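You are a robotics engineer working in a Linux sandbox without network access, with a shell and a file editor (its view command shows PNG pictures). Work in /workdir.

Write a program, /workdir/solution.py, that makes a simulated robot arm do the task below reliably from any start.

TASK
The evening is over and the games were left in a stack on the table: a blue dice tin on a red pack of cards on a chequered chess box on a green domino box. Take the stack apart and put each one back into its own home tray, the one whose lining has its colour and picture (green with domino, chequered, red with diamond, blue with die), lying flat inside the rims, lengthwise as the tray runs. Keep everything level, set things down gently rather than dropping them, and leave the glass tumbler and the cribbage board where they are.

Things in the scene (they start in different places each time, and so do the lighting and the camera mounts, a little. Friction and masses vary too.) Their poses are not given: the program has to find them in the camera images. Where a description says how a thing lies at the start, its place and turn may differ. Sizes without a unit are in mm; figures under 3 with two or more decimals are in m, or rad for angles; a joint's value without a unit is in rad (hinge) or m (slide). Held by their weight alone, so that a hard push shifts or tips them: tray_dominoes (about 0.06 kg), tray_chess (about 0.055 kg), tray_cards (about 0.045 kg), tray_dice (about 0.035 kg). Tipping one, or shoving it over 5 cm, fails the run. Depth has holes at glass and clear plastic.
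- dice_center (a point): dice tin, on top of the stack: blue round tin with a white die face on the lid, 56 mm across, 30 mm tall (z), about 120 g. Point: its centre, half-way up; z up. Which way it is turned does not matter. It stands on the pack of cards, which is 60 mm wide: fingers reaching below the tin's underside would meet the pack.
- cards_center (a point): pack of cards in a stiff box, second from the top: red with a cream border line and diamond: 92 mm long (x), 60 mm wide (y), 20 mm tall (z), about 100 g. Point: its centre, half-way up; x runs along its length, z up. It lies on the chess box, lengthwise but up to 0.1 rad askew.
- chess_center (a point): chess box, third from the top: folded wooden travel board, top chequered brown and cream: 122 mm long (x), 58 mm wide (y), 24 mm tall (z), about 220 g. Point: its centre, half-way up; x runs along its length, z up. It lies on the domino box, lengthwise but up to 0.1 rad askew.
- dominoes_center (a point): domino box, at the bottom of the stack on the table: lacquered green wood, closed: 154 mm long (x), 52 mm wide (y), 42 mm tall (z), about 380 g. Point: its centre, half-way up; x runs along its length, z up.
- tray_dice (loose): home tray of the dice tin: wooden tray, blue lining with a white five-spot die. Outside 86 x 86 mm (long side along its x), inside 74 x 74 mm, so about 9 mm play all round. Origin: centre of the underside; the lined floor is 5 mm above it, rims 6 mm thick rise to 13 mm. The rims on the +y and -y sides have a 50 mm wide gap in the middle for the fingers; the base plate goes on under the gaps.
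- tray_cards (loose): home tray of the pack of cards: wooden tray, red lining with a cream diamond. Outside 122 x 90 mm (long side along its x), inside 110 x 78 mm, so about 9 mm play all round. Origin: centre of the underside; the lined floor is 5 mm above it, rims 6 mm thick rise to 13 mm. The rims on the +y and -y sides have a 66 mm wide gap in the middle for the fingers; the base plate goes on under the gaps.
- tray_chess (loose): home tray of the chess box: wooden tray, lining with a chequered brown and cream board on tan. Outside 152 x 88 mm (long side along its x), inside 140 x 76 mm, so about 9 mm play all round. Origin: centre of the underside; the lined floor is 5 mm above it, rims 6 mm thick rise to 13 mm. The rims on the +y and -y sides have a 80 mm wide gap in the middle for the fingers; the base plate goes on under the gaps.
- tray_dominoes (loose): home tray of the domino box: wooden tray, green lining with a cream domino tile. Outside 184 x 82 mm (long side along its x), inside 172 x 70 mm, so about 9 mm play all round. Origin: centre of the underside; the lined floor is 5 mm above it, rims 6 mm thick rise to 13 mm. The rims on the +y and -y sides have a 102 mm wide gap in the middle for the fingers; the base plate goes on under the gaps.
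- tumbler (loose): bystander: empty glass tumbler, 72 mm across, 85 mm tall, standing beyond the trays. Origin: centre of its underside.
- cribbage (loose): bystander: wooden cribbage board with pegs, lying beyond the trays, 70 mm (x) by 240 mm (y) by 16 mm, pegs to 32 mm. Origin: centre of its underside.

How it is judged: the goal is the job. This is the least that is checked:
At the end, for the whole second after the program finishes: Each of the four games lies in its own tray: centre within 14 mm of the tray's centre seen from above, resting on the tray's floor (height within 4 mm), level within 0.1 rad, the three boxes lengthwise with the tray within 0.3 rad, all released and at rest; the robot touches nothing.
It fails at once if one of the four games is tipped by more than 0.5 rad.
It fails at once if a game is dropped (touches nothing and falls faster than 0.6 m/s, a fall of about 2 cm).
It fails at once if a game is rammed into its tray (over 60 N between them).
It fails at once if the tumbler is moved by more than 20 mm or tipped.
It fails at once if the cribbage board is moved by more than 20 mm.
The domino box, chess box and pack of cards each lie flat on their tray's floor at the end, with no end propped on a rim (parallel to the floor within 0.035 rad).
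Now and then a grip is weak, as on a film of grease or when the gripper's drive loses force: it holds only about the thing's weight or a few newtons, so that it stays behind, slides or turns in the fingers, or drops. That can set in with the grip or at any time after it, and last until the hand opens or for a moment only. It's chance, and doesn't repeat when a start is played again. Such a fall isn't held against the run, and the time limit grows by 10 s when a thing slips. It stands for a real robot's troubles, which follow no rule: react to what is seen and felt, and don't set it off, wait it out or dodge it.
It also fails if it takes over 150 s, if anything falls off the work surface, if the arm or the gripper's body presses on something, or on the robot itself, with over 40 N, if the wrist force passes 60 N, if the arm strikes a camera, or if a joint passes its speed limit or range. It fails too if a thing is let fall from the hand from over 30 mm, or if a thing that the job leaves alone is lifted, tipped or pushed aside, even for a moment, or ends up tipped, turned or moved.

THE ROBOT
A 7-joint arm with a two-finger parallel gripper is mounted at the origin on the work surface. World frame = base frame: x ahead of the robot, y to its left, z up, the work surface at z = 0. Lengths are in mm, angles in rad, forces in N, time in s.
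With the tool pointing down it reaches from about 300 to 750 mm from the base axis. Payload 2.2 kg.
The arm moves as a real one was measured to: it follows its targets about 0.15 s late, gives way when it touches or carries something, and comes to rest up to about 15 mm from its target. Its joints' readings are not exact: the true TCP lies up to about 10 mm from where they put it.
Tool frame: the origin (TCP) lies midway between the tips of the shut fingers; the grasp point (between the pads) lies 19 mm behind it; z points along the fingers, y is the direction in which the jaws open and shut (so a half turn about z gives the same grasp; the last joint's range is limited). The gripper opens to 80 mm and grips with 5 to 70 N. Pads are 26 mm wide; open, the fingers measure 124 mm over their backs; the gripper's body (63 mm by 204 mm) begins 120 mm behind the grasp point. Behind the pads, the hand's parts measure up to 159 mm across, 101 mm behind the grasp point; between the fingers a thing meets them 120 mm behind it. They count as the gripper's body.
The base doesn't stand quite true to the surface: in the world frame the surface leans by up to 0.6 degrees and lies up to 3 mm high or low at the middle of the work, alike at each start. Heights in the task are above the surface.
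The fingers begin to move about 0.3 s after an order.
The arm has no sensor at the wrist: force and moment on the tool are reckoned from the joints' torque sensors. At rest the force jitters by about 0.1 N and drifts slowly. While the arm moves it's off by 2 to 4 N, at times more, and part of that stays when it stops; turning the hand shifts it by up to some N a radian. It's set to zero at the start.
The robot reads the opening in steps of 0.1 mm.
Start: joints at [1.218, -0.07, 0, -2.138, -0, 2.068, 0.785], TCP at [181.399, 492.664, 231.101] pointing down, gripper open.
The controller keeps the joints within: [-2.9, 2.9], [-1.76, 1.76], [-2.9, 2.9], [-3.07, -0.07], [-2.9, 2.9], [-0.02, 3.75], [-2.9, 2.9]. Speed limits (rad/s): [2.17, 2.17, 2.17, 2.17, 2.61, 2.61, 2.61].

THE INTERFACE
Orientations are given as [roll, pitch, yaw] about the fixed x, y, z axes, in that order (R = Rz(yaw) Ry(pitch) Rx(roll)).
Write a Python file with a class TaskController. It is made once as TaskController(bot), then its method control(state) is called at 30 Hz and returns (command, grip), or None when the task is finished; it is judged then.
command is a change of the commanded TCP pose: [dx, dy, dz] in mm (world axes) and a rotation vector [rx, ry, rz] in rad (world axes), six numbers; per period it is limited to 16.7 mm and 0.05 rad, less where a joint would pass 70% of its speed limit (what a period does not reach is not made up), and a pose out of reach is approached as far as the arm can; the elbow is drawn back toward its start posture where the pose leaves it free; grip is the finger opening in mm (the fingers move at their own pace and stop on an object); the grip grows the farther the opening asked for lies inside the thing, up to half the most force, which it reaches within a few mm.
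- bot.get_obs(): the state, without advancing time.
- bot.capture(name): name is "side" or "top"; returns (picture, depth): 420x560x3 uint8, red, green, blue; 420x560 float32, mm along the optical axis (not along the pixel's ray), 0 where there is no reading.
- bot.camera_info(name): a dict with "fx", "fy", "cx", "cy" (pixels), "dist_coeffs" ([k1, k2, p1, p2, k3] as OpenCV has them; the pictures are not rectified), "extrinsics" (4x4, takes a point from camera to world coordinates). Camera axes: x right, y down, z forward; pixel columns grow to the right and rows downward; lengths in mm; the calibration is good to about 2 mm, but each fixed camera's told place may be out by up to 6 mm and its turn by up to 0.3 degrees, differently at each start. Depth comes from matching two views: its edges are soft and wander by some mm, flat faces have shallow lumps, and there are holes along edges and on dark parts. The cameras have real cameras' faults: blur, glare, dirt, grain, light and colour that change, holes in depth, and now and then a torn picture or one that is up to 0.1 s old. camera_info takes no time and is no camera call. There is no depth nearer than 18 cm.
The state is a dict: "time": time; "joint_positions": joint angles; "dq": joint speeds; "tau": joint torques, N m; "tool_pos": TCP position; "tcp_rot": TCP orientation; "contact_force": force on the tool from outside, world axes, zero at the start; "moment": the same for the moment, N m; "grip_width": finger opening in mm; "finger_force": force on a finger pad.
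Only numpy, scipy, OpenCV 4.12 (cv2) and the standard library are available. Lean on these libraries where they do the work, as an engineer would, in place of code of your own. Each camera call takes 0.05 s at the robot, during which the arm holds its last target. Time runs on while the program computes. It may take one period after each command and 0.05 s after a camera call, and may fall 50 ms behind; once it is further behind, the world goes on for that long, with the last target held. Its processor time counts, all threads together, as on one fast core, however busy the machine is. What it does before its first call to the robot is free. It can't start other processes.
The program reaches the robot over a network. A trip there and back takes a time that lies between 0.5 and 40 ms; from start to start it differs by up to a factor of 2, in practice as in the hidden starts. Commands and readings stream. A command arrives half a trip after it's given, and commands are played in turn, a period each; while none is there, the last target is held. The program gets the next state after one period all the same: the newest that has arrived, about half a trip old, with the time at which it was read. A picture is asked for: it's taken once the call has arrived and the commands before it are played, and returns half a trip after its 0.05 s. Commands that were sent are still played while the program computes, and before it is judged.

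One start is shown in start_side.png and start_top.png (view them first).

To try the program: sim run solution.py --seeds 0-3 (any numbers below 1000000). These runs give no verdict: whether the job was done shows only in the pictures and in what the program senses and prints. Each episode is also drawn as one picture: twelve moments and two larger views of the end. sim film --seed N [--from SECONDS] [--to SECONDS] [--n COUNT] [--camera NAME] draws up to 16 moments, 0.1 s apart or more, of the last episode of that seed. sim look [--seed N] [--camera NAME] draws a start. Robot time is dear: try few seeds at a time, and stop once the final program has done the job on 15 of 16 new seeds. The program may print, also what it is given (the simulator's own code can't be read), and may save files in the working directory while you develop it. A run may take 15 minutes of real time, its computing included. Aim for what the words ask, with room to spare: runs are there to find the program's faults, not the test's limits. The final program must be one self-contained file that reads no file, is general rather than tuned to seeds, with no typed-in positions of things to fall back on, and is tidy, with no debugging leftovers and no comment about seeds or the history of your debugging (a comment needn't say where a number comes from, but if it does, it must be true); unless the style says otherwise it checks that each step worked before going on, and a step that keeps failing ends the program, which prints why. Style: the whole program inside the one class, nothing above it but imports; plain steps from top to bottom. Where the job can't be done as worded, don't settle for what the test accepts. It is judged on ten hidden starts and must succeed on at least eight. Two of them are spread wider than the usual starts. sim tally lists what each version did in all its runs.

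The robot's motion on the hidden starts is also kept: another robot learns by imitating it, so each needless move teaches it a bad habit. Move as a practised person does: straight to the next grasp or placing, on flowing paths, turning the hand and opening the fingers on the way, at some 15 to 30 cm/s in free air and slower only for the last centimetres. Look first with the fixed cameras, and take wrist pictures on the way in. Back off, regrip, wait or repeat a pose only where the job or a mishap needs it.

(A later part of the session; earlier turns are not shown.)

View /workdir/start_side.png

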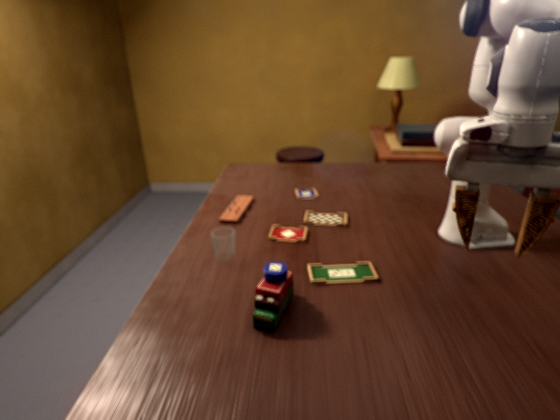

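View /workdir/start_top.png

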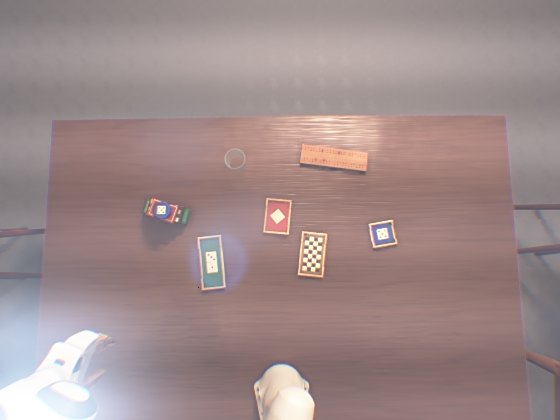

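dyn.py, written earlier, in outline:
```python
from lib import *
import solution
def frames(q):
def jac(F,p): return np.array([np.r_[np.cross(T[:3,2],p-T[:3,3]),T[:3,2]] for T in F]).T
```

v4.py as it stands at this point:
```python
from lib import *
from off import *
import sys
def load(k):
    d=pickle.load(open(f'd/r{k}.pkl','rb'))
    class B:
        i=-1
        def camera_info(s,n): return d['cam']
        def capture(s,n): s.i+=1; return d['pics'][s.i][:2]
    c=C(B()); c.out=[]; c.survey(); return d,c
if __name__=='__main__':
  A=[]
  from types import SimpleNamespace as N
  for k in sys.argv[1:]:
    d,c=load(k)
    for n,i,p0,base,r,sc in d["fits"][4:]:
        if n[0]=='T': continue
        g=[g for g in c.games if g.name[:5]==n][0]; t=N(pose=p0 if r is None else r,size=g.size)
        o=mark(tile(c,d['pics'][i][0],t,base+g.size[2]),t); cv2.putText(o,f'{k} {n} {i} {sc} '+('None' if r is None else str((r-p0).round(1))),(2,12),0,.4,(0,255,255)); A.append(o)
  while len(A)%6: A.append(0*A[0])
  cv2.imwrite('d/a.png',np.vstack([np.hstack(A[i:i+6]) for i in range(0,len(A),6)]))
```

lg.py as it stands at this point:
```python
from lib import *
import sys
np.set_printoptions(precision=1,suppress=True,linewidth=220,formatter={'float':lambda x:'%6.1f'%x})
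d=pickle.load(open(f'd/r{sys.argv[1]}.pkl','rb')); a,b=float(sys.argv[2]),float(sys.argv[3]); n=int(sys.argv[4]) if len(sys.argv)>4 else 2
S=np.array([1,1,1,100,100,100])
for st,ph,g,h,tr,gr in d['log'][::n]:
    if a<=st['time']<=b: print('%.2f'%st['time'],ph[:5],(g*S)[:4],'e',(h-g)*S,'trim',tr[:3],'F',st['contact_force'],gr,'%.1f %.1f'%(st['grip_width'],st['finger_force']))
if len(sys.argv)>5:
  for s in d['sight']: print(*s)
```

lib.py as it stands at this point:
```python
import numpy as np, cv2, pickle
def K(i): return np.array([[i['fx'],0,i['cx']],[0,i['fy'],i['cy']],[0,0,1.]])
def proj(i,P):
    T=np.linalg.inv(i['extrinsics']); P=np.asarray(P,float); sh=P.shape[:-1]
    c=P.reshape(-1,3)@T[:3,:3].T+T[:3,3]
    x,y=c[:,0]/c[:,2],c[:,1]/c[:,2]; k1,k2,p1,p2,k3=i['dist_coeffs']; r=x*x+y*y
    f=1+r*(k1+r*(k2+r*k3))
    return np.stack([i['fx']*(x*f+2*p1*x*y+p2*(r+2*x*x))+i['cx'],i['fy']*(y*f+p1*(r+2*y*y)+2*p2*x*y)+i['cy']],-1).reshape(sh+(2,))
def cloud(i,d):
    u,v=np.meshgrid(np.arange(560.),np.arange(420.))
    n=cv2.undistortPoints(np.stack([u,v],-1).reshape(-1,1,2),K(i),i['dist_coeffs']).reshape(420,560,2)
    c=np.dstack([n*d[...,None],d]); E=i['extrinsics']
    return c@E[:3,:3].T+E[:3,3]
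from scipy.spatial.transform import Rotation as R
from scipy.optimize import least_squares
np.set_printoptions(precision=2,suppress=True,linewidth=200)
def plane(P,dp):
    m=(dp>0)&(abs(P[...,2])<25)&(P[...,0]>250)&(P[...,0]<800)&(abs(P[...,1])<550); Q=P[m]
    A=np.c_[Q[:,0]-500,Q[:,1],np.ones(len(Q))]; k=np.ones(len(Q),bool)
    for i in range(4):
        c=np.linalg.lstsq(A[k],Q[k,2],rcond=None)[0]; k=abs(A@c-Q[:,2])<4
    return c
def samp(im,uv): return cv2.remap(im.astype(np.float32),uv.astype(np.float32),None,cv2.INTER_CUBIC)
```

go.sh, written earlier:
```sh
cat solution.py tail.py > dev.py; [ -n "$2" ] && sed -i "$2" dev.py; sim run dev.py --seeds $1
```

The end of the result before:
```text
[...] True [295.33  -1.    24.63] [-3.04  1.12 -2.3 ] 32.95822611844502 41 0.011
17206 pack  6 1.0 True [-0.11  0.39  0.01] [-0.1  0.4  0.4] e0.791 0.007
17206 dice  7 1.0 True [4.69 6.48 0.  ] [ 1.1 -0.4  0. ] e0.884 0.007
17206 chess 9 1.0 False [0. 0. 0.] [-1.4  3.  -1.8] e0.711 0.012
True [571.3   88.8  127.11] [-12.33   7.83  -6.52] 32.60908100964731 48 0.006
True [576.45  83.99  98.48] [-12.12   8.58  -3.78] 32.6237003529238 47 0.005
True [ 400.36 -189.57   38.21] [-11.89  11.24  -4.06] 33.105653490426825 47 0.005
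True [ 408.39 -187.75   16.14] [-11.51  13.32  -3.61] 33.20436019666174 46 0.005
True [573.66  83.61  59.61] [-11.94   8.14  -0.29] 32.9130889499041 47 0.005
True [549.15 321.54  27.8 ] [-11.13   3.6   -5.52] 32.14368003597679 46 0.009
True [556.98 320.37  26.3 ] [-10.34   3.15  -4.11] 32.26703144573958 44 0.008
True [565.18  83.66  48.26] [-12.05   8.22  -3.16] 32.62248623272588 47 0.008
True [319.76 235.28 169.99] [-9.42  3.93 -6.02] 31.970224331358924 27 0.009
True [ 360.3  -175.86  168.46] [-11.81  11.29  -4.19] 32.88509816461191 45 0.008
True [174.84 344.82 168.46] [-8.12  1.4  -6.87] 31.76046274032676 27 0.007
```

```bash
cd /workdir; sh go.sh 0-3 's/TOUCH = False/TOUCH = True/'
```

```text
seed 0: ran (46.81 s, 0.45 s of it while the program computed)
  peaks (forces smoothed over 0.04 s; joint_speed as a share of its limit): {'wrist_N': 11.24, 'joint_speed': 0.64}
  printed:
    5.7 pick dice tin err [ 1.5 -0.3 -0.9  0.1 -0.  -0.5] w 53.2 F 35.0 off [-3.   5.1 -1.3]
    9.0   place err [ 1.4  0.4 -1.5  0.4  0.5 -0.9] off [-2.7  5.5 -3.4]
          CHECK dice tin home [4.2 3.9 0. ] 0.82
    12.4 pick pack of cards err [-0.3 -0.3 -0.4 -0.4 -0.4  0.2] w 57.8 F 35.0 off [-2.9  5.2 -1.3]
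    17.8   place err [ 1.3 -0.1 -1.2  0.1 -0.8 -1.1] off [ 1.4 -4.2 -4.4]
          CHECK pack of cards home [-1.   6.   0.8] 0.86
    22.5 pick chess box err [ 0.3  0.4 -1.2 -0.5  0.  -0. ] w 55.9 F 35.0 off [-2.9  5.2 -1.7]
    26.2   place err [ 0.4  0.2 -1.5  0.5 -0.2 -0.5] off [-2.4  0.5 -3.4]
          CHECK chess box home [1.6 4.3 0.4] 0.83
    30.1 pick domino box err [-0.3 -0.8  0.1  0.7 -0.4  0.1] w 50.1 F 34.9 off [-2.8  5.3 -1.6]
    The domino box slipped from the fingers; looking for it.
          CHECK domino box away [-136.2 -491.5  130.1] 0.91
    35.6 pick domino box err [ 0.2  0.1 -0.1 -0.1  0.2 -0.3] w 49.9 F 35.0 off [-2.8  5.2 -1.7]
          CHECK dice tin home [3.2 5.1 0. ] 0.83
    39.9   place err [ 1.7 -0.2 -1.2  0.3 -0.5 -1.3] off [-0.5 -1.7 -4.7]
          CHECK domino box home [-4.6  5.4  0.5] 0.85
    All four games lie in their trays.
    TOUCH [299.1  -1.6   0.    0.   -0.   -0. ] [ 0.4 -2.9  6.5]
    log 20435
seed 1: ran (43.4 s, 0.6 s of it while the program computed)
  peaks (forces smoothed over 0.04 s; joint_speed as a share of its limit): {'wrist_N': 9.23, 'joint_speed': 0.6}
  printed:
    5.3 pick dice tin err [ 1.3  0.2 -0.7  0.4  0.4 -0.3] w 53.0 F 35.0 off [-12.    8.2  -5.4]
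    8.9   place err [ 0.6 -0.9 -0.7 -0.2 -0.3 -0.4] off [-11.4  12.2  -5.4]
          CHECK dice tin home [3.  3.4 0. ] 0.86
    12.3 pick pack of cards err [ 0.2 -0.4 -0.5  0.2 -0.5  0. ] w 57.7 F 34.9 off [-12.    8.4  -5.5]
    16.0   place err [ 1.  -0.1  0.7 -0.1 -0.9 -0.9] off [-10.8   3.8  -5.4]
    19.3 pick chess box err [-0.1  0.6 -0.7 -0.1  0.2  0.2] w 55.8 F 35.0 off [-12.    8.2  -5.3]
    The chess box slipped from the fingers; looking for it.
          CHECK chess box away [ 161.6  417.  -145.9] 0.79
          CHECK pack of cards home [ 2.7  4.6 -1.4] 0.75
    25.2 pick chess box err [ 0.6 -0.2 -1.1  0.  -0.4  0.1] w 55.1 F 34.9 off [-11.9   8.3  -5.5]
    29.1   place err [ 0.5 -0.7  2.8  0.4 -0.1 -0.3] off [-10.6  15.5  -4.9]
          CHECK chess box home [7.6 0.5 0.1] 0.78
    33.1 pick domino box err [-0.   0.2 -0.1  0.1 -0.2 -0.1] w 49.8 F 35.0 off [-11.8   8.2  -5.6]
    36.7   place err [ 0.   0.4  0.9  0.8  0.2 -0.5] off [-10.5   5.2  -5. ]
          CHECK domino box home [1.7 4.8 1.5] 0.84
    All four games lie in their trays.
    TOUCH [299.2  -1.2  -1.7   0.   -0.    0. ] [-4.7 -0.2  7.9]
    log 20436
seed 2: ran (39.86 s, 0.47 s of it while the program computed)
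  peaks (forces smoothed over 0.04 s; joint_speed as a share of its limit): {'wrist_N': 9.4, 'joint_speed': 0.38}
  printed:
    4.1 pick dice tin err [ 0.7  2.  -0.4  0.5  1.   0.1] w 53.0 F 35.0 off [-0.4 -4.5 -5.9]
    8.4   place err [ 0.7 -0.2  0.   0.1  0.4 -0.2] off [-1.4  3.4 -4.6]
          CHECK dice tin home [-2.1 -2.9  0. ] 0.81
    12.2 pick pack of cards err [ 1.2 -0.  -0.4  0.4 -0.1 -0.6] w 57.7 F 35.0 off [-0.4 -4.5 -5.8]
    17.2   place err [ 1.2  0.7 -0.5  0.2  0.6 -0.8] off [-1.1  6.1 -6. ]
          CHECK pack of cards home [2.6 5.  1.3] 0.77
    21.8 pick chess box err [ 1.7 -0.4 -0.7  0.1 -0.4 -1. ] w 55.8 F 35.0 off [-0.2 -4.7 -5.8]
    25.1   place err [ 0.8  0.2 -0.1 -0.1  0.2 -0.4] off [-1.8 -1.5 -5.3]
          CHECK chess box home [-2.8  5.5  0.7] 0.84
    28.4 pick domino box err [ 1.8 -1.4 -0.2  0.3 -0.5 -1.1] w 50.0 F 35.0 off [-0.  -4.8 -5.8]
    33.1   place err [ 0.9 -0.4  2.1 -0.3 -0.1 -0.5] off [ 0.5  7.5 -4.8]
          CHECK domino box home [-6.8  5.4  0.4] 0.76
    All four games lie in their trays.
    TOUCH [299.3   1.6  -2.2  -0.    0.    0. ] [-2.4 -1.4  6.6]
    log 20438
seed 3: ran (51.53 s, 0.56 s of it while the program computed)
  peaks (forces smoothed over 0.04 s; joint_speed as a share of its limit): {'wrist_N': 10.28, 'joint_speed': 0.51}
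  printed:
    4.5 pick dice tin err [ 1.1  0.1 -0.4 -0.3 -0.3 -0.4] w 53.2 F 35.0 off [-6.1 -6.8 -2.2]
    7.7   place err [ 0.6  0.2 -0.5  0.3 -0.2 -0.4] off [-5.1 -8.3 -3.6]
    10.6 pick pack of cards err [-0.3  0.2 -0.4 -0.1 -0.1  0.1] w 57.8 F 35.0 off [-6.1 -6.7 -2.5]
          CHECK dice tin home [0.1 6.2 0. ] 0.85
    15.4   place err [ 1.9 -0.2 -5.   0.7  0.5 -1.2] off [-6.  -0.6 -2.7]
    The pack of cards does not lie clear of the rims; it will be set down again.
          CHECK pack of cards away [10.1 -5.6 -1.2] 0.78
    19.6 pick chess box err [-0.1 -0.3 -0.6  0.2 -0.6 -0.1] w 55.4 F 35.0 off [-6.1 -6.6 -2.6]
    24.8   place err [ 0.8 -0.   0.7  0.7  0.3 -0.9] off [-4.   1.4 -3. ]
    The chess box does not lie clear of the rims; it will be set down again.
          CHECK chess box away [8.7 0.8 1. ] 0.85
    28.0 pick pack of cards err [ 1.1 -0.7 -0.1 -0.1 -0.2 -0.5] w 57.5 F 35.0 off [-5.7 -0.7 -2.3]
    30.5   place err [-0.5 -0.8  5.2  0.2 -0.6 -0.1] off [-5.8 -0.9 -2.3]
          CHECK pack of cards home [ 1.2 -2.1  1.4] 0.83
    33.6 pick chess box err [ 0.8 -0.6 -0.1  0.7 -0.1 -0.7] w 55.3 F 35.0 off [-3.9  1.3 -3. ]
    35.9   place err [ 0.9  0.2  0.1  0.6  0.2 -1. ] off [-4.   1.1 -2.8]
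          CHECK chess box home [1.4 1.9 0.3] 0.84
    41.0 pick domino box err [ 0.2 -0.8 -0.5  0.3 -0.9 -0.4] w 49.9 F 35.0 off [-6.1 -6.8 -2.7]
    44.6   place err [ 0.7 -1.6  0.8  0.8 -0.7 -0.5] off [-6.6 -3.5 -1.8]
          CHECK domino box home [4.6 4.9 2.8] 0.77
    All four games lie in their trays.
    TOUCH [298.6  -0.7   0.9  -0.   -0.    0. ] [-1.5 -1.7  5. ]
    log 20437
seed 0 drawn, picture: /workdir/pics/film_29_0.png
seed 1 drawn, picture: /workdir/pics/film_29_1.png
seed 2 drawn, picture: /workdir/pics/film_29_2.png
seed 3 drawn, picture: /workdir/pics/film_29_3.png
4 run
```

```bash
cd /workdir; cat > an.py <<'E'
from dyn import *
import sys
def rot(a): return np.array([[np.cos(a),-np.sin(a)],[np.sin(a),np.cos(a)]])
def hd(q): x=frames(q)[5][:3,0]; return np.arctan2(x[1],x[0])
np.set_printoptions(precision=1)
ALL=[]
for k in sys.argv[1:]:
    d=pickle.load(open(f'd/r{k}.pkl','rb')); A=[];y=[]
    for n,r in d['rec'].items():
        if 'place' not in r or 'seen' not in r: continue
        x1=rot(r['pick'][3])[:,0]; R2=rot(r['place'][3])
        obs=R2.T@(r['seen'][:2]-r['place'][:2])-[x1@(r['pose'][:2]-r['pick'][:2]),0]
        M=R2.T@rot(hd(r['q2'])); M[0]-=x1@rot(hd(r['q']))
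        if n!='dice tin': M=M
        A.append(np.c_[M,[0,1]]); y.append(obs); print(k,n[:5],'az %.2f %.2f yaw %.2f %.2f r %d %d'%(hd(r['q']),hd(r['q2']),r['pick'][3],r['place'][3],np.hypot(*r['pick'][:2]),np.hypot(*r['place'][:2])),obs)
    A=np.vstack(A); y=np.concatenate(y)
    for c in (2,3):
        x=np.linalg.solve(A[:,:c].T@A[:,:c]+.1*np.eye(c),A[:,:c].T@y); print('    fit',x,'res',y-A[:,:c]@x)
    T=d['T']@np.linalg.inv(d['cam']['extrinsics']); print('    plane',-T[2,:2]*1e3)
E
python3 an.py 20435 20436 20437 20438; python3 v4.py 20435 20436 20437 20438
```

View /workdir/d/a.png

```text
20435 dice  az -0.47 -0.60 yaw -0.05 -0.05 r 520 686 [2.9 3.4]
20435 pack  az -0.46 0.82 yaw -1.70 -0.23 r 519 707 [-2.4  5.8]
20435 chess az -0.51 0.11 yaw -1.73 -0.35 r 523 510 [1.4 4. ]
20435 domin az -0.48 0.55 yaw 1.46 0.16 r 524 604 [-6.1  5.9]
    fit [0.8 5.1] res [ 2.4 -0.5 -2.9  2.5 -1.7 -1.  -0.5  0.8]
    fit [0.1 4.  1.5] res [ 2.4 -1.4 -2.7  2.2 -0.7 -1.2 -1.   0.6]
    plane [-3.6  3.5]
20436 dice  az 0.09 -0.47 yaw -0.16 -0.16 r 583 444 [2.2 4.2]
20436 pack  az 0.17 0.61 yaw -1.36 -0.04 r 584 646 [2.1 4.9]
20436 chess az 0.12 -0.73 yaw -1.43 0.03 r 578 532 [7.1 1.1]
20436 domin az 0.16 0.44 yaw -1.50 -0.06 r 581 457 [1.7 4.4]
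    fit [0.9 3.9] res [ 0.1  0.7 -0.2  1.2 -0.1 -1.1 -1.2  0.5]
    fit [1.2 3.5 0.7] res [ 0.3  0.5 -0.2  0.7  0.4 -1.3 -1.2  0.1]
    plane [-5.5  7.2]
20437 dice  az 0.48 0.71 yaw -0.15 -0.14 r 513 654 [-0.4  5.9]
20437 pack  az -0.41 -0.42 yaw 0.31 0.32 r 669 656 [ 1.9 -1.5]
20437 chess az -0.86 -0.86 yaw 0.03 0.02 r 681 675 [0.4 1.7]
20437 domin az 0.55 -0.10 yaw -1.11 -0.23 r 514 576 [3.6 6.3]
    fit [2.3 3.7] res [ 0.6  1.8  1.9 -2.7  0.4  1.1 -2.1  2.3]
    fit [3.5 0.5 3.1] res [ 0.2 -0.2  1.9 -2.7  0.4  1.  -0.7  2.2]
    plane [-2.8 -1.7]
20438 dice  az 0.55 -0.30 yaw 1.36 1.35 r 602 536 [-2.1 -2.2]
20438 pack  az 0.63 -0.53 yaw 0.73 0.10 r 594 724 [1.4 4.5]
20438 chess az 0.67 0.18 yaw 0.81 -0.25 r 593 625 [-3.6  5.1]
20438 domin az 0.67 -0.72 yaw 0.70 -0.31 r 603 517 [-7.8  5.5]
    fit [2.  4.4] res [-1.8  0.2 -0.4  2.1 -1.   0.3 -9.2  2.2]
    fit [3.3 2.3 3. ] res [-0.2 -1.6  0.9  1.6 -2.  -1.3 -8.3  1.7]
    plane [-0.5  2.2]
```

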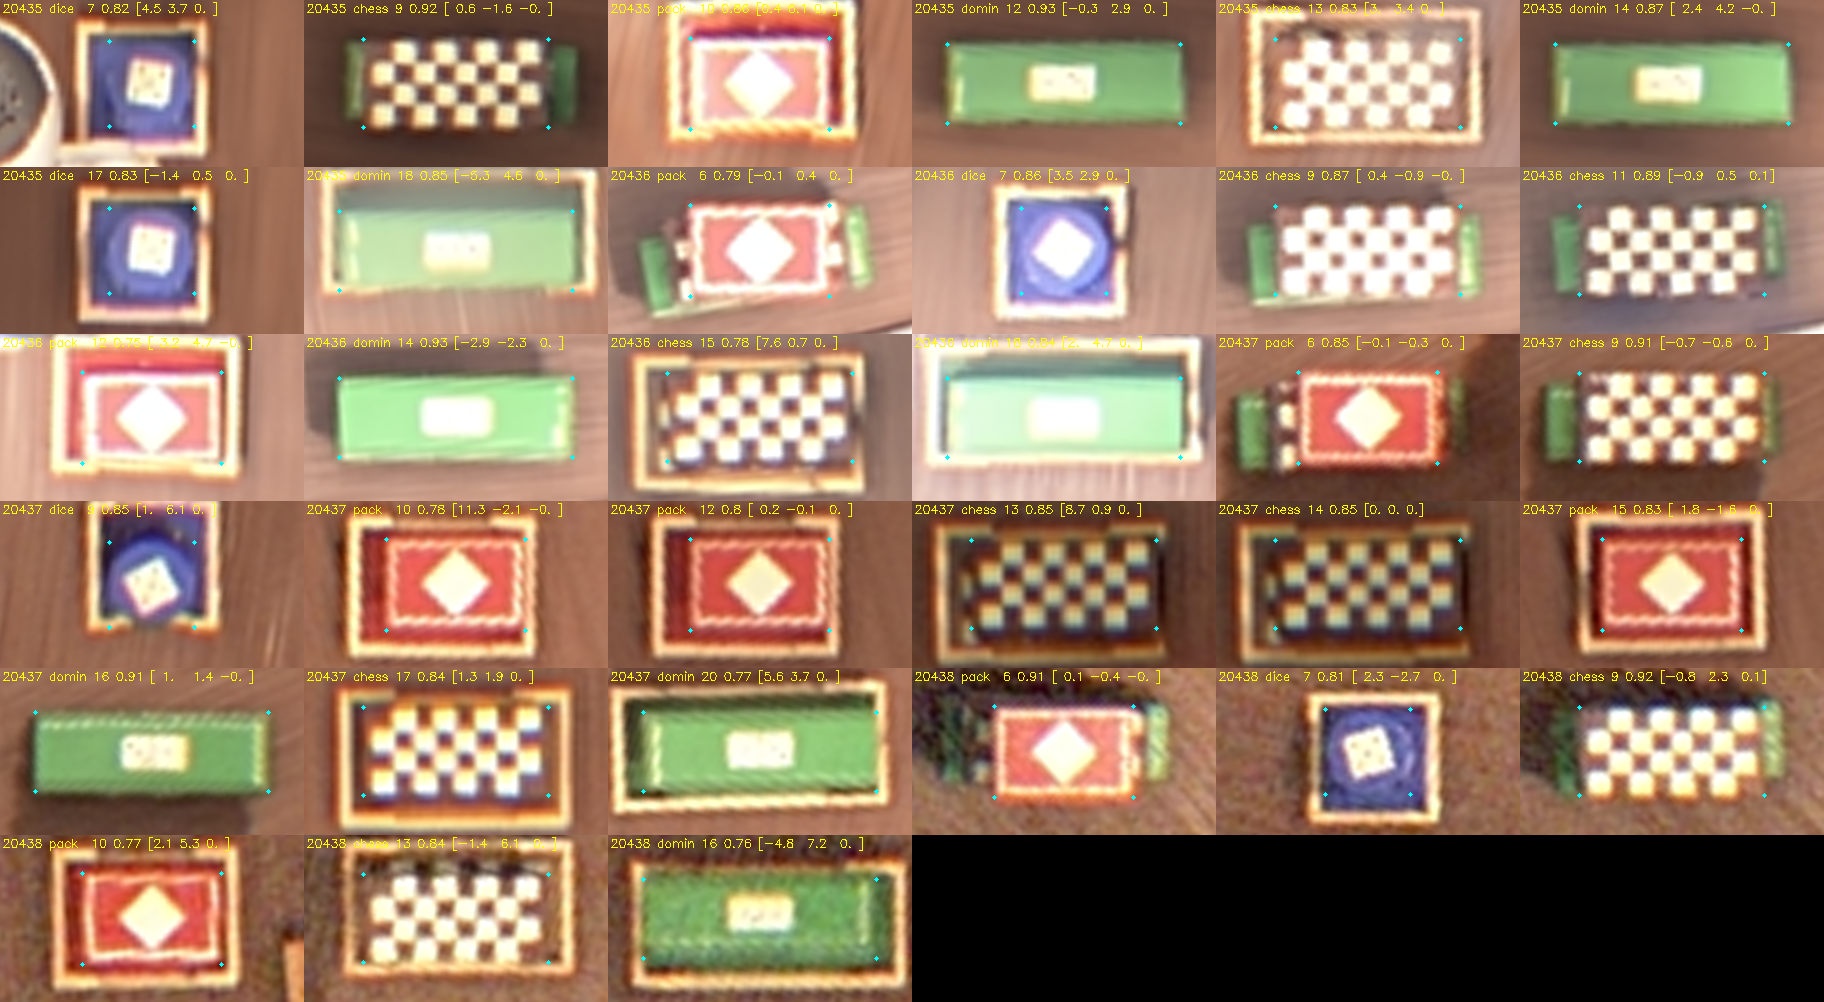

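```bash
cd /workdir; cat > o3.py <<'E'
from v4 import *
import glob,copy
from types import SimpleNamespace as N
sets=[]
for f in sorted(glob.glob('d/r*.pkl')):
    try: d,c=load(f[3:-4])
    except Exception as e: print(f,e); continue
    tr={}
    for n,i,p0,base,r,*_ in d['fits'][4:]:
        if r is not None and _ and abs(base-dict(chess=42,domin=0).get(n,-9))<.01: tr.setdefault(n,r)
    if tr: sets.append((f,c,tr))
for f in sorted(glob.glob('d/p*.pkl')):
    c=C(Bot(pickle.load(open(f,'rb')))); c.out=[]; c.survey(); sets.append((f,c,{}))
A=[]
for f,c,tr in sets:
    v=c.v; g=c.games[3]; ch=c.games[2]; ref=tr.get('domin',ch.pose)
    def rel(p): return np.r_[c.turn(p[:2]-ref[:2],-ref[2]),((p[2]-ref[2]+1.57)%np.pi-1.57)*50].round(1)
    P=v.points[(v.height>21)&(np.linalg.norm(v.points[...,:2]-ch.pose[:2],axis=-1)<110)]; p0=c.enclose(P)[0]
    L=c.turn(P[:,:2]-p0[:2],-p0[2]); pp=p0.copy(); pp[:2]+=c.turn(np.percentile(L,[2,98],axis=0).mean(0),p0[2])
    im=v.picture; gr=(400*(im[...,1]-im[...,0])/(im.sum(2)+40))[...,None]
    v2=copy.copy(v); v2.picture=gr*3; v3=copy.copy(v); v3.picture=np.dstack([im*.3,gr*3])
    r2=c.fit(v2,g,pp,c.games[:3]); r3=c.fit(v3,g,ch.pose,c.games[:3])
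    print(f[2:8],'TRUE' if 'domin' in tr else 'rel ','chess',rel(ch.pose),'depth',rel(pp),'rgb',rel(g.pose),'green',rel(r2[1]),round(r2[0],2),'both',rel(r3[1]))
    g.pose=r2[1]; A.append(np.vstack([mark(tile(c,im,g,42),g),mark(tile(c,np.repeat(gr*2.5+128,3,2),g,42),g)]))
while len(A)%6: A.append(0*A[0])
cv2.imwrite('d/a.png',np.vstack([np.hstack(A[i:i+6]) for i in range(0,len(A),6)]))
E
OMP_NUM_THREADS=1 python3 o3.py
```

View /workdir/d/a.png

```text
r20435 TRUE chess [ 2.5  0.8 -0.9] depth [-0.6  0.1 -3.3] rgb [-2.9 -0.7 -0.4] green [ 0.4 -1.4 -0.3] 0.94 both [ 2.5 -1.  -0.5]
r20436 TRUE chess [ 1.2 -3.3  2.1] depth [ 1.3 -5.9  4.4] rgb [ 2.1 -3.1 -1.2] green [-1.  -1.2  0.1] 0.95 both [-0.9 -0.8 -0. ]
r20437 TRUE chess [2.5 0.9 0.5] depth [ 1.1 -2.   1.6] rgb [-0.8  1.5  0.7] green [-1.2  1.4  0.3] 0.95 both [-0.3  1.1  0.2]
r20438 rel  chess [0. 0. 0.] depth [3.9 4.4 5.1] rgb [11.5  6.1 -1.9] green [ 2.7  2.9 -0.8] 0.9 both [ 2.7  2.6 -0.7]
p0.pkl rel  chess [0. 0. 0.] depth [-1.4 -2.9  1.1] rgb [-3.3  0.7  0.2] green [-3.7  0.6 -0.2] 0.95 both [-2.8  0.3 -0.3]
p1.pkl rel  chess [0. 0. 0.] depth [3.9 4.4 5.1] rgb [11.5  6.1 -1.9] green [ 2.7  2.9 -0.8] 0.9 both [ 2.7  2.6 -0.7]
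p12873 rel  chess [0. 0. 0.] depth [ 2.2  5.8 -1.4] rgb [6.8 9.2 0.9] green [3.3 4.8 1.2] 0.84 both [ 3.2 -2.8  1.4]
p12876 rel  chess [0. 0. 0.] depth [-5.7  3.1 -5.1] rgb [-4.4 -1.5 -4.7] green [-6.3 -1.9 -3.9] 0.93 both [-6.  -2.  -3.9]
p12877 rel  chess [0. 0. 0.] depth [ 0.4 -5.3  1. ] rgb [ 0.9 -3.8 -0.9] green [-0.6 -2.8 -0.5] 0.96 both [-0.3 -2.5 -0.6]
p12878 rel  chess [0. 0. 0.] depth [-2.6  2.   3.9] rgb [-1.  -3.2  1.9] green [-2.6 -3.5  1.3] 0.95 both [-2.1 -3.7  1.3]
p14252 rel  chess [0. 0. 0.] depth [ 3.  -5.2 -1.4] rgb [ 3.2 -2.5  2.8] green [ 1.5 -2.6  2.1] 0.96 both [ 1.2 -0.8  2. ]
p14255 rel  chess [0. 0. 0.] depth [ 3.4 -5.6  2.5] rgb [ 1.5 -9.6  2.2] green [3.4 0.1 2.3] 0.93 both [3.1 0.5 2.3]
p14258 rel  chess [0. 0. 0.] depth [ 5.2 -1.2 -0.3] rgb [ 4.3 -2.8 -3. ] green [ 5.2 -1.4 -4.2] 0.95 both [ 5.1 -1.7 -4.2]
p14261 rel  chess [0. 0. 0.] depth [ 3.8  5.1 -2.3] rgb [ 6.5 -1.  -6.5] green [ 3.4  0.9 -5.2] 0.94 both [ 3.   0.8 -5. ]
p15650 rel  chess [0. 0. 0.] depth [ 2.9 -1.  -2.4] rgb [ 4.8 -0.5  4.3] green [-0.3  0.5  5. ] 0.91 both [-1.   0.3  4.7]
p15683 rel  chess [0. 0. 0.] depth [ 2.  -1.8  2.4] rgb [-1.8 -3.4 -4.1] green [ 3.3 -2.2 -1.9] 0.96 both [ 3.1 -1.9 -2. ]
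p15686 rel  chess [0. 0. 0.] depth [4.6 1.1 1.7] rgb [7.1 1.7 1.7] green [5.8 2.8 1.8] 0.93 both [5.8 2.8 1.9]
p15689 rel  chess [0. 0. 0.] depth [-2.3 -0.2  1.9] rgb [-1.9 -2.7  2.3] green [-2.8 -0.5 -3. ] 0.96 both [-2.7  0.  -3. ]
p2.pkl rel  chess [0. 0. 0.] depth [-3.1 -0.7 -2.4] rgb [-5.3 -1.5  0.5] green [-2.  -2.2  0.6] 0.94 both [ 0.  -1.7  0.4]
p3.pkl rel  chess [0. 0. 0.] depth [ 0.  -2.7  2.3] rgb [ 0.9  0.1 -3.3] green [-2.1  2.2 -1.9] 0.95 both [-2.   2.5 -2.1]
p4.pkl rel  chess [0. 0. 0.] depth [-5.4 -0.2  1.4] rgb [-7.1  1.8 -0.7] green [-5.8 -1.1 -1.9] 0.95 both [-1.5 -3.  -2.8]
p5.pkl rel  chess [0. 0. 0.] depth [-3.3  8.8 -2.9] rgb [-4.1 14.7 -1.8] green [-3.9  3.6 -3.4] 0.95 both [-3.1  2.7 -3.4]
```

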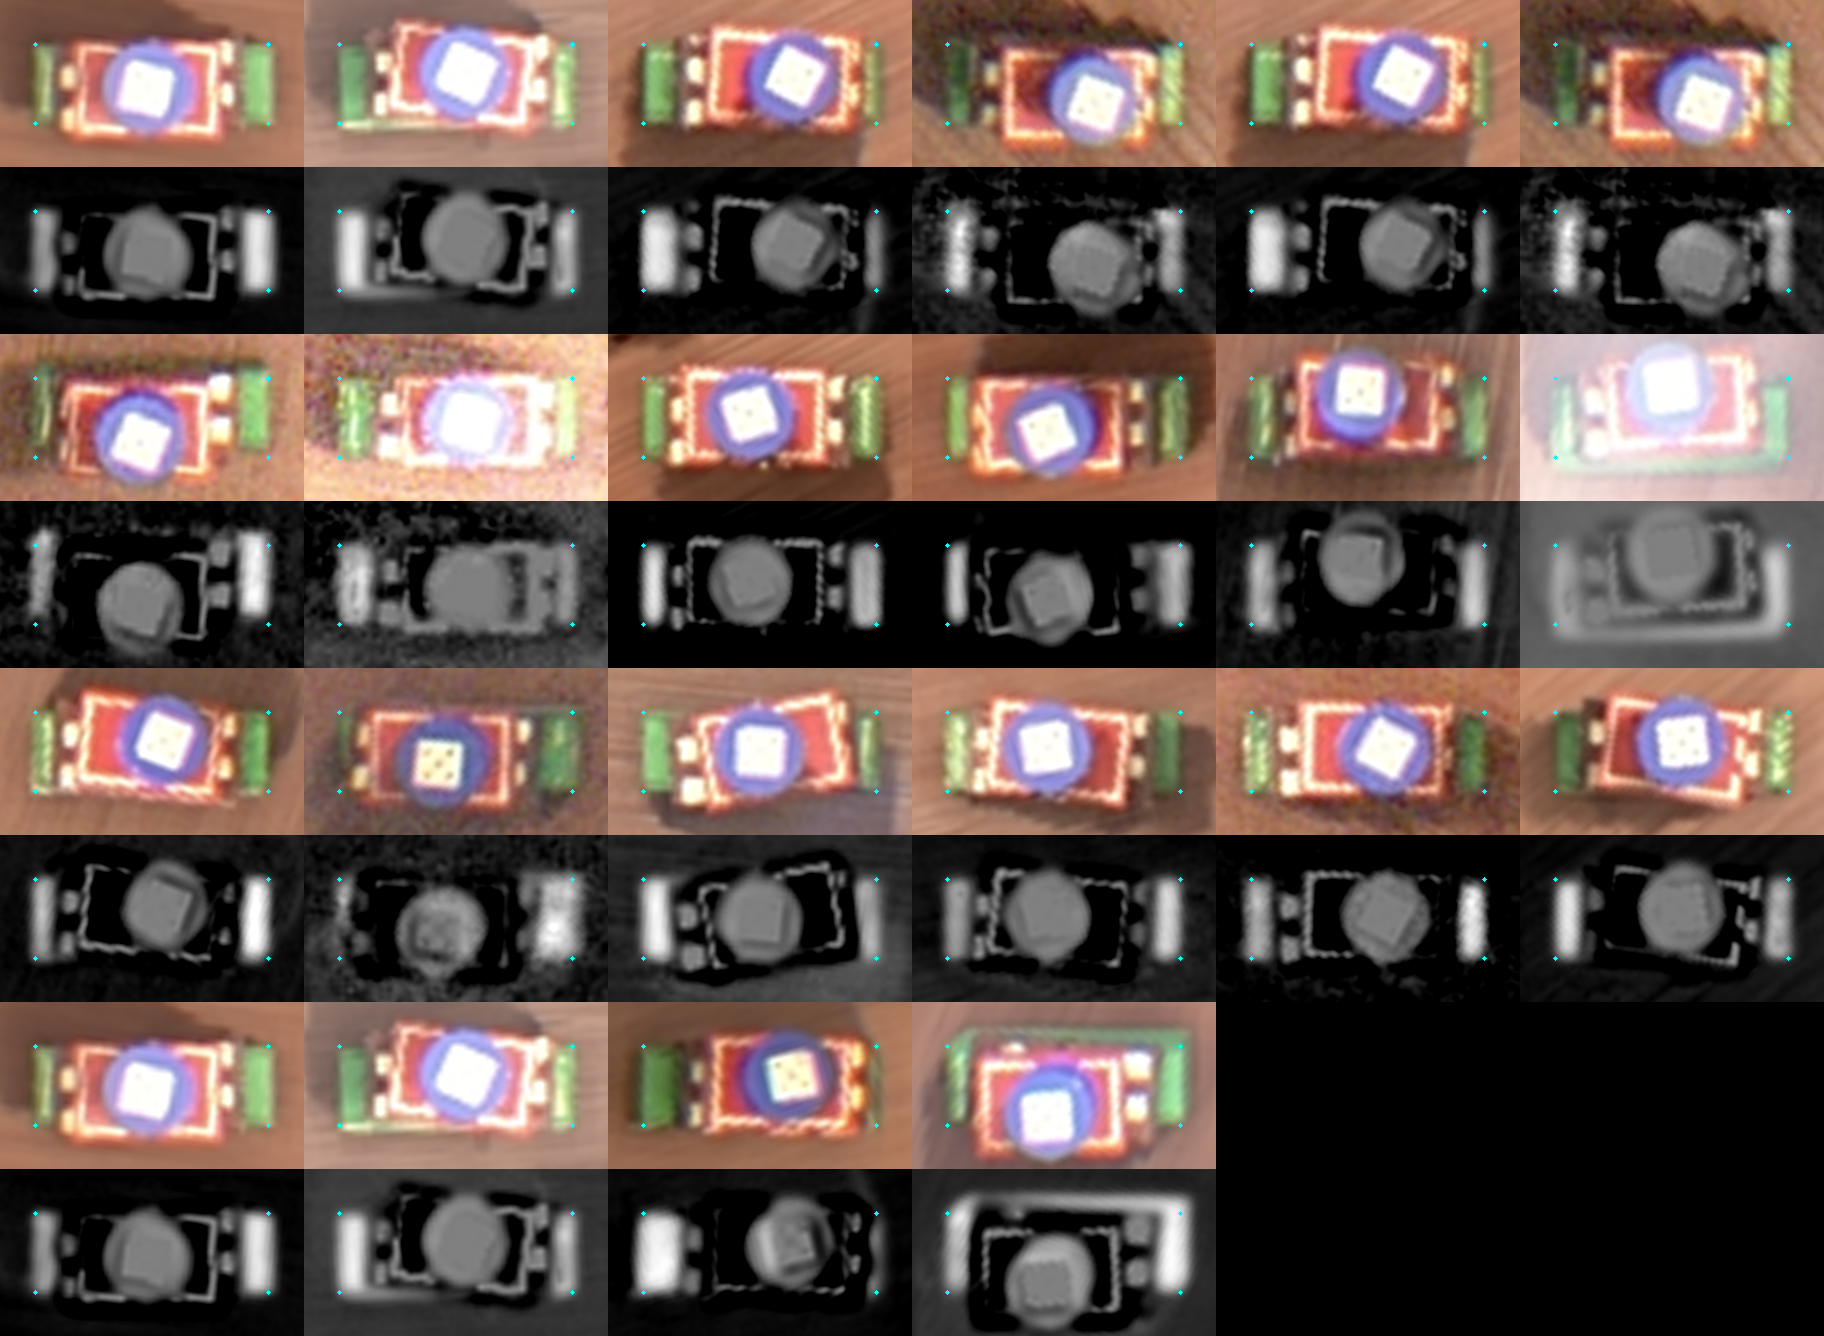

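```bash
cd /workdir; python3 lg.py 20435 29.9 31.6 3 | cut -c1-60,140-; python3 lg.py 20436 19.2 21 3| cut -c1-60,140-; python3 - <<'E'
from lib import *
import glob
for f in sorted(glob.glob('d/p*.pkl')):
    d=pickle.load(open(f,'rb'))
    for n in ('top','side'):
        I=np.array([cv2.GaussianBlur(a[0][...,1].astype(np.float32),(0,0),1) for a in d[n]]); m=np.median(I,0)
        for i,a in enumerate(I):
            sh=np.array([cv2.phaseCorrelate(m[r:r+40].copy(),a[r:r+40].copy(),cv2.createHanningWindow((560,40),5))[0] for r in range(100,380,40)])
            if abs(sh).max()>.7: print(f,n,i,sh.T.round(1).tolist())
E
sim film --seed 3 --from 13 --to 17 --n 8 | tail -1
```

View /workdir/pics/film_29_2.png

```text
29.93 wait_ [ 473.5 -224.1   16.0  144.6] e [  -0.3   -0.7  ] 40 55.2 0.0
30.03 wait_ [ 473.5 -224.1   16.0  144.6] e [  -0.3   -0.8  ] 40 50.1 34.9
30.13 trave [ 473.5 -224.1   16.7  144.6] e [  -0.3   -0.9  ] 40 50.1 34.9
30.23 trave [ 473.5 -224.1   22.5  144.6] e [  -0.2   -1.0  ] 40 50.9 16.8
30.33 trave [ 473.5 -224.1   34.0  144.6] e [   0.0   -1.1  ] 40 50.9 16.3
30.43 trave [ 473.8 -221.5   48.0  143.9] e [  -0.1   -3.6  ] 40 50.7 16.3
30.53 trave [ 474.7 -213.6   59.5  142.0] e [  -0.4  -11.5  ] 40 49.4 16.3
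30.63 trave [ 475.1 -209.6   62.3  140.9] e [   0.9  -12.9  ] 40 42.1 0.0
30.73 trave [ 475.1 -209.6   65.7  140.9] e [   2.7   -3.9  ] 40 40.2 0.0
30.83 trave [ 475.0 -209.2   75.7  140.9] e [   0.3    2.4  ] 40 40.1 0.0
30.93 trave [ 473.7 -205.1   92.1  140.9] e [  -0.3   -2.2  ] 80.0 39.9 0.0
31.03 trave [ 470.5 -195.5  112.5  140.9] e [   5.3  -13.3  ] 80.0 39.9 0.0
31.13 trave [ 465.4 -179.8  133.6  140.9] e [  10.9  -25.9  ] 80.0 39.9 0.0
31.23 trave [ 458.6 -158.7  151.7  140.9] e [  16.0  -36.2  ] 80.0 39.9 0.0
31.33 trave [ 450.4 -133.6  163.9  140.9] e [  20.2  -43.8  ] 80.0 44.7 0.0
31.43 trave [ 441.6 -106.6  169.4  140.9] e [  22.0  -48.1  ] 80.0 54.1 0.0
31.53 trave [ 432.8  -79.3  170.0  140.9] e [  22.2  -49.0  ] 80.0 64.0 0.0
19.24 wait_ [ 577.5   94.0   49.0 -146.7] e [  -0.1    0.6  ] 46 55.8 35.2
19.34 trave [ 577.5   93.9   49.1 -146.6] e [  -0.0    0.7  ] 46 55.8 35.0
19.44 trave [ 577.5   93.9   51.8 -146.6] e [   0.1    0.7  ] 46 56.3 15.4
19.54 trave [ 577.5   93.9   58.3 -146.6] e [   0.2    0.8  ] 46 56.7 11.7
19.64 trave [ 576.5   91.4   65.4 -145.8] e [   1.0    3.6  ] 46 56.6 11.7
19.74 trave [ 573.7   83.9   69.5 -143.1] e [   4.1   11.2  ] 46 55.6 11.7
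19.84 trave [ 570.5   75.7   70.0 -140.2] e [   7.7   17.0  ] 46 49.0 0.0
19.94 trave [ 570.5   75.7   71.8 -140.2] e [   4.6    8.1  ] 46 46.4 0.0
20.04 trave [ 570.5   75.7   79.6 -140.2] e [  -0.2   -1.9  ] 46 46.0 0.0
20.14 trave [ 569.5   76.4   94.0 -140.0] e [   0.3   -1.8  ] 46 46.0 0.0
20.24 trave [ 564.5   79.7  113.2 -139.3] e [   6.1   -1.9  ] 80.0 46.0 0.0
20.34 trave [ 554.5   86.4  133.5 -137.9] e [  17.0   -7.6  ] 80.0 46.0 0.0
20.44 trave [ 539.4   96.4  151.5 -135.8] e [  27.8  -15.0  ] 80.0 46.0 0.0
20.54 trave [ 520.0  109.3  163.8 -133.0] e [  37.5  -20.2  ] 80.0 47.6 0.0
20.64 trave [ 497.8  124.1  169.4 -129.9] e [  44.4  -23.7  ] 80.0 56.1 0.0
20.74 trave [ 474.5  139.6  170.0 -126.6] e [  47.8  -25.4  ] 80.0 65.9 0.0
20.84 trave [ 451.2  155.1  170.0 -123.3] e [  48.2  -26.0  ] 80.0 75.9 0.0
20.94 trave [ 427.8  170.7  170.0 -119.9] e [  48.6  -26.6  ] 80.0 79.5 0.0
d/p4.pkl side 2 [[0.7, -0.1, -0.0, -0.0, 0.0, 0.0, 0.1], [0.0, -0.0, -0.0, 0.1, -0.0, 0.1, 1.0]]
d/p4.pkl side 3 [[-0.0, 0.5, 0.0, -0.0, 0.0, 0.0, 100.6], [-0.1, 0.0, -0.0, 0.0, -0.0, 0.1, 5.6]]
picture: /workdir/pics/part_0_3.png
```

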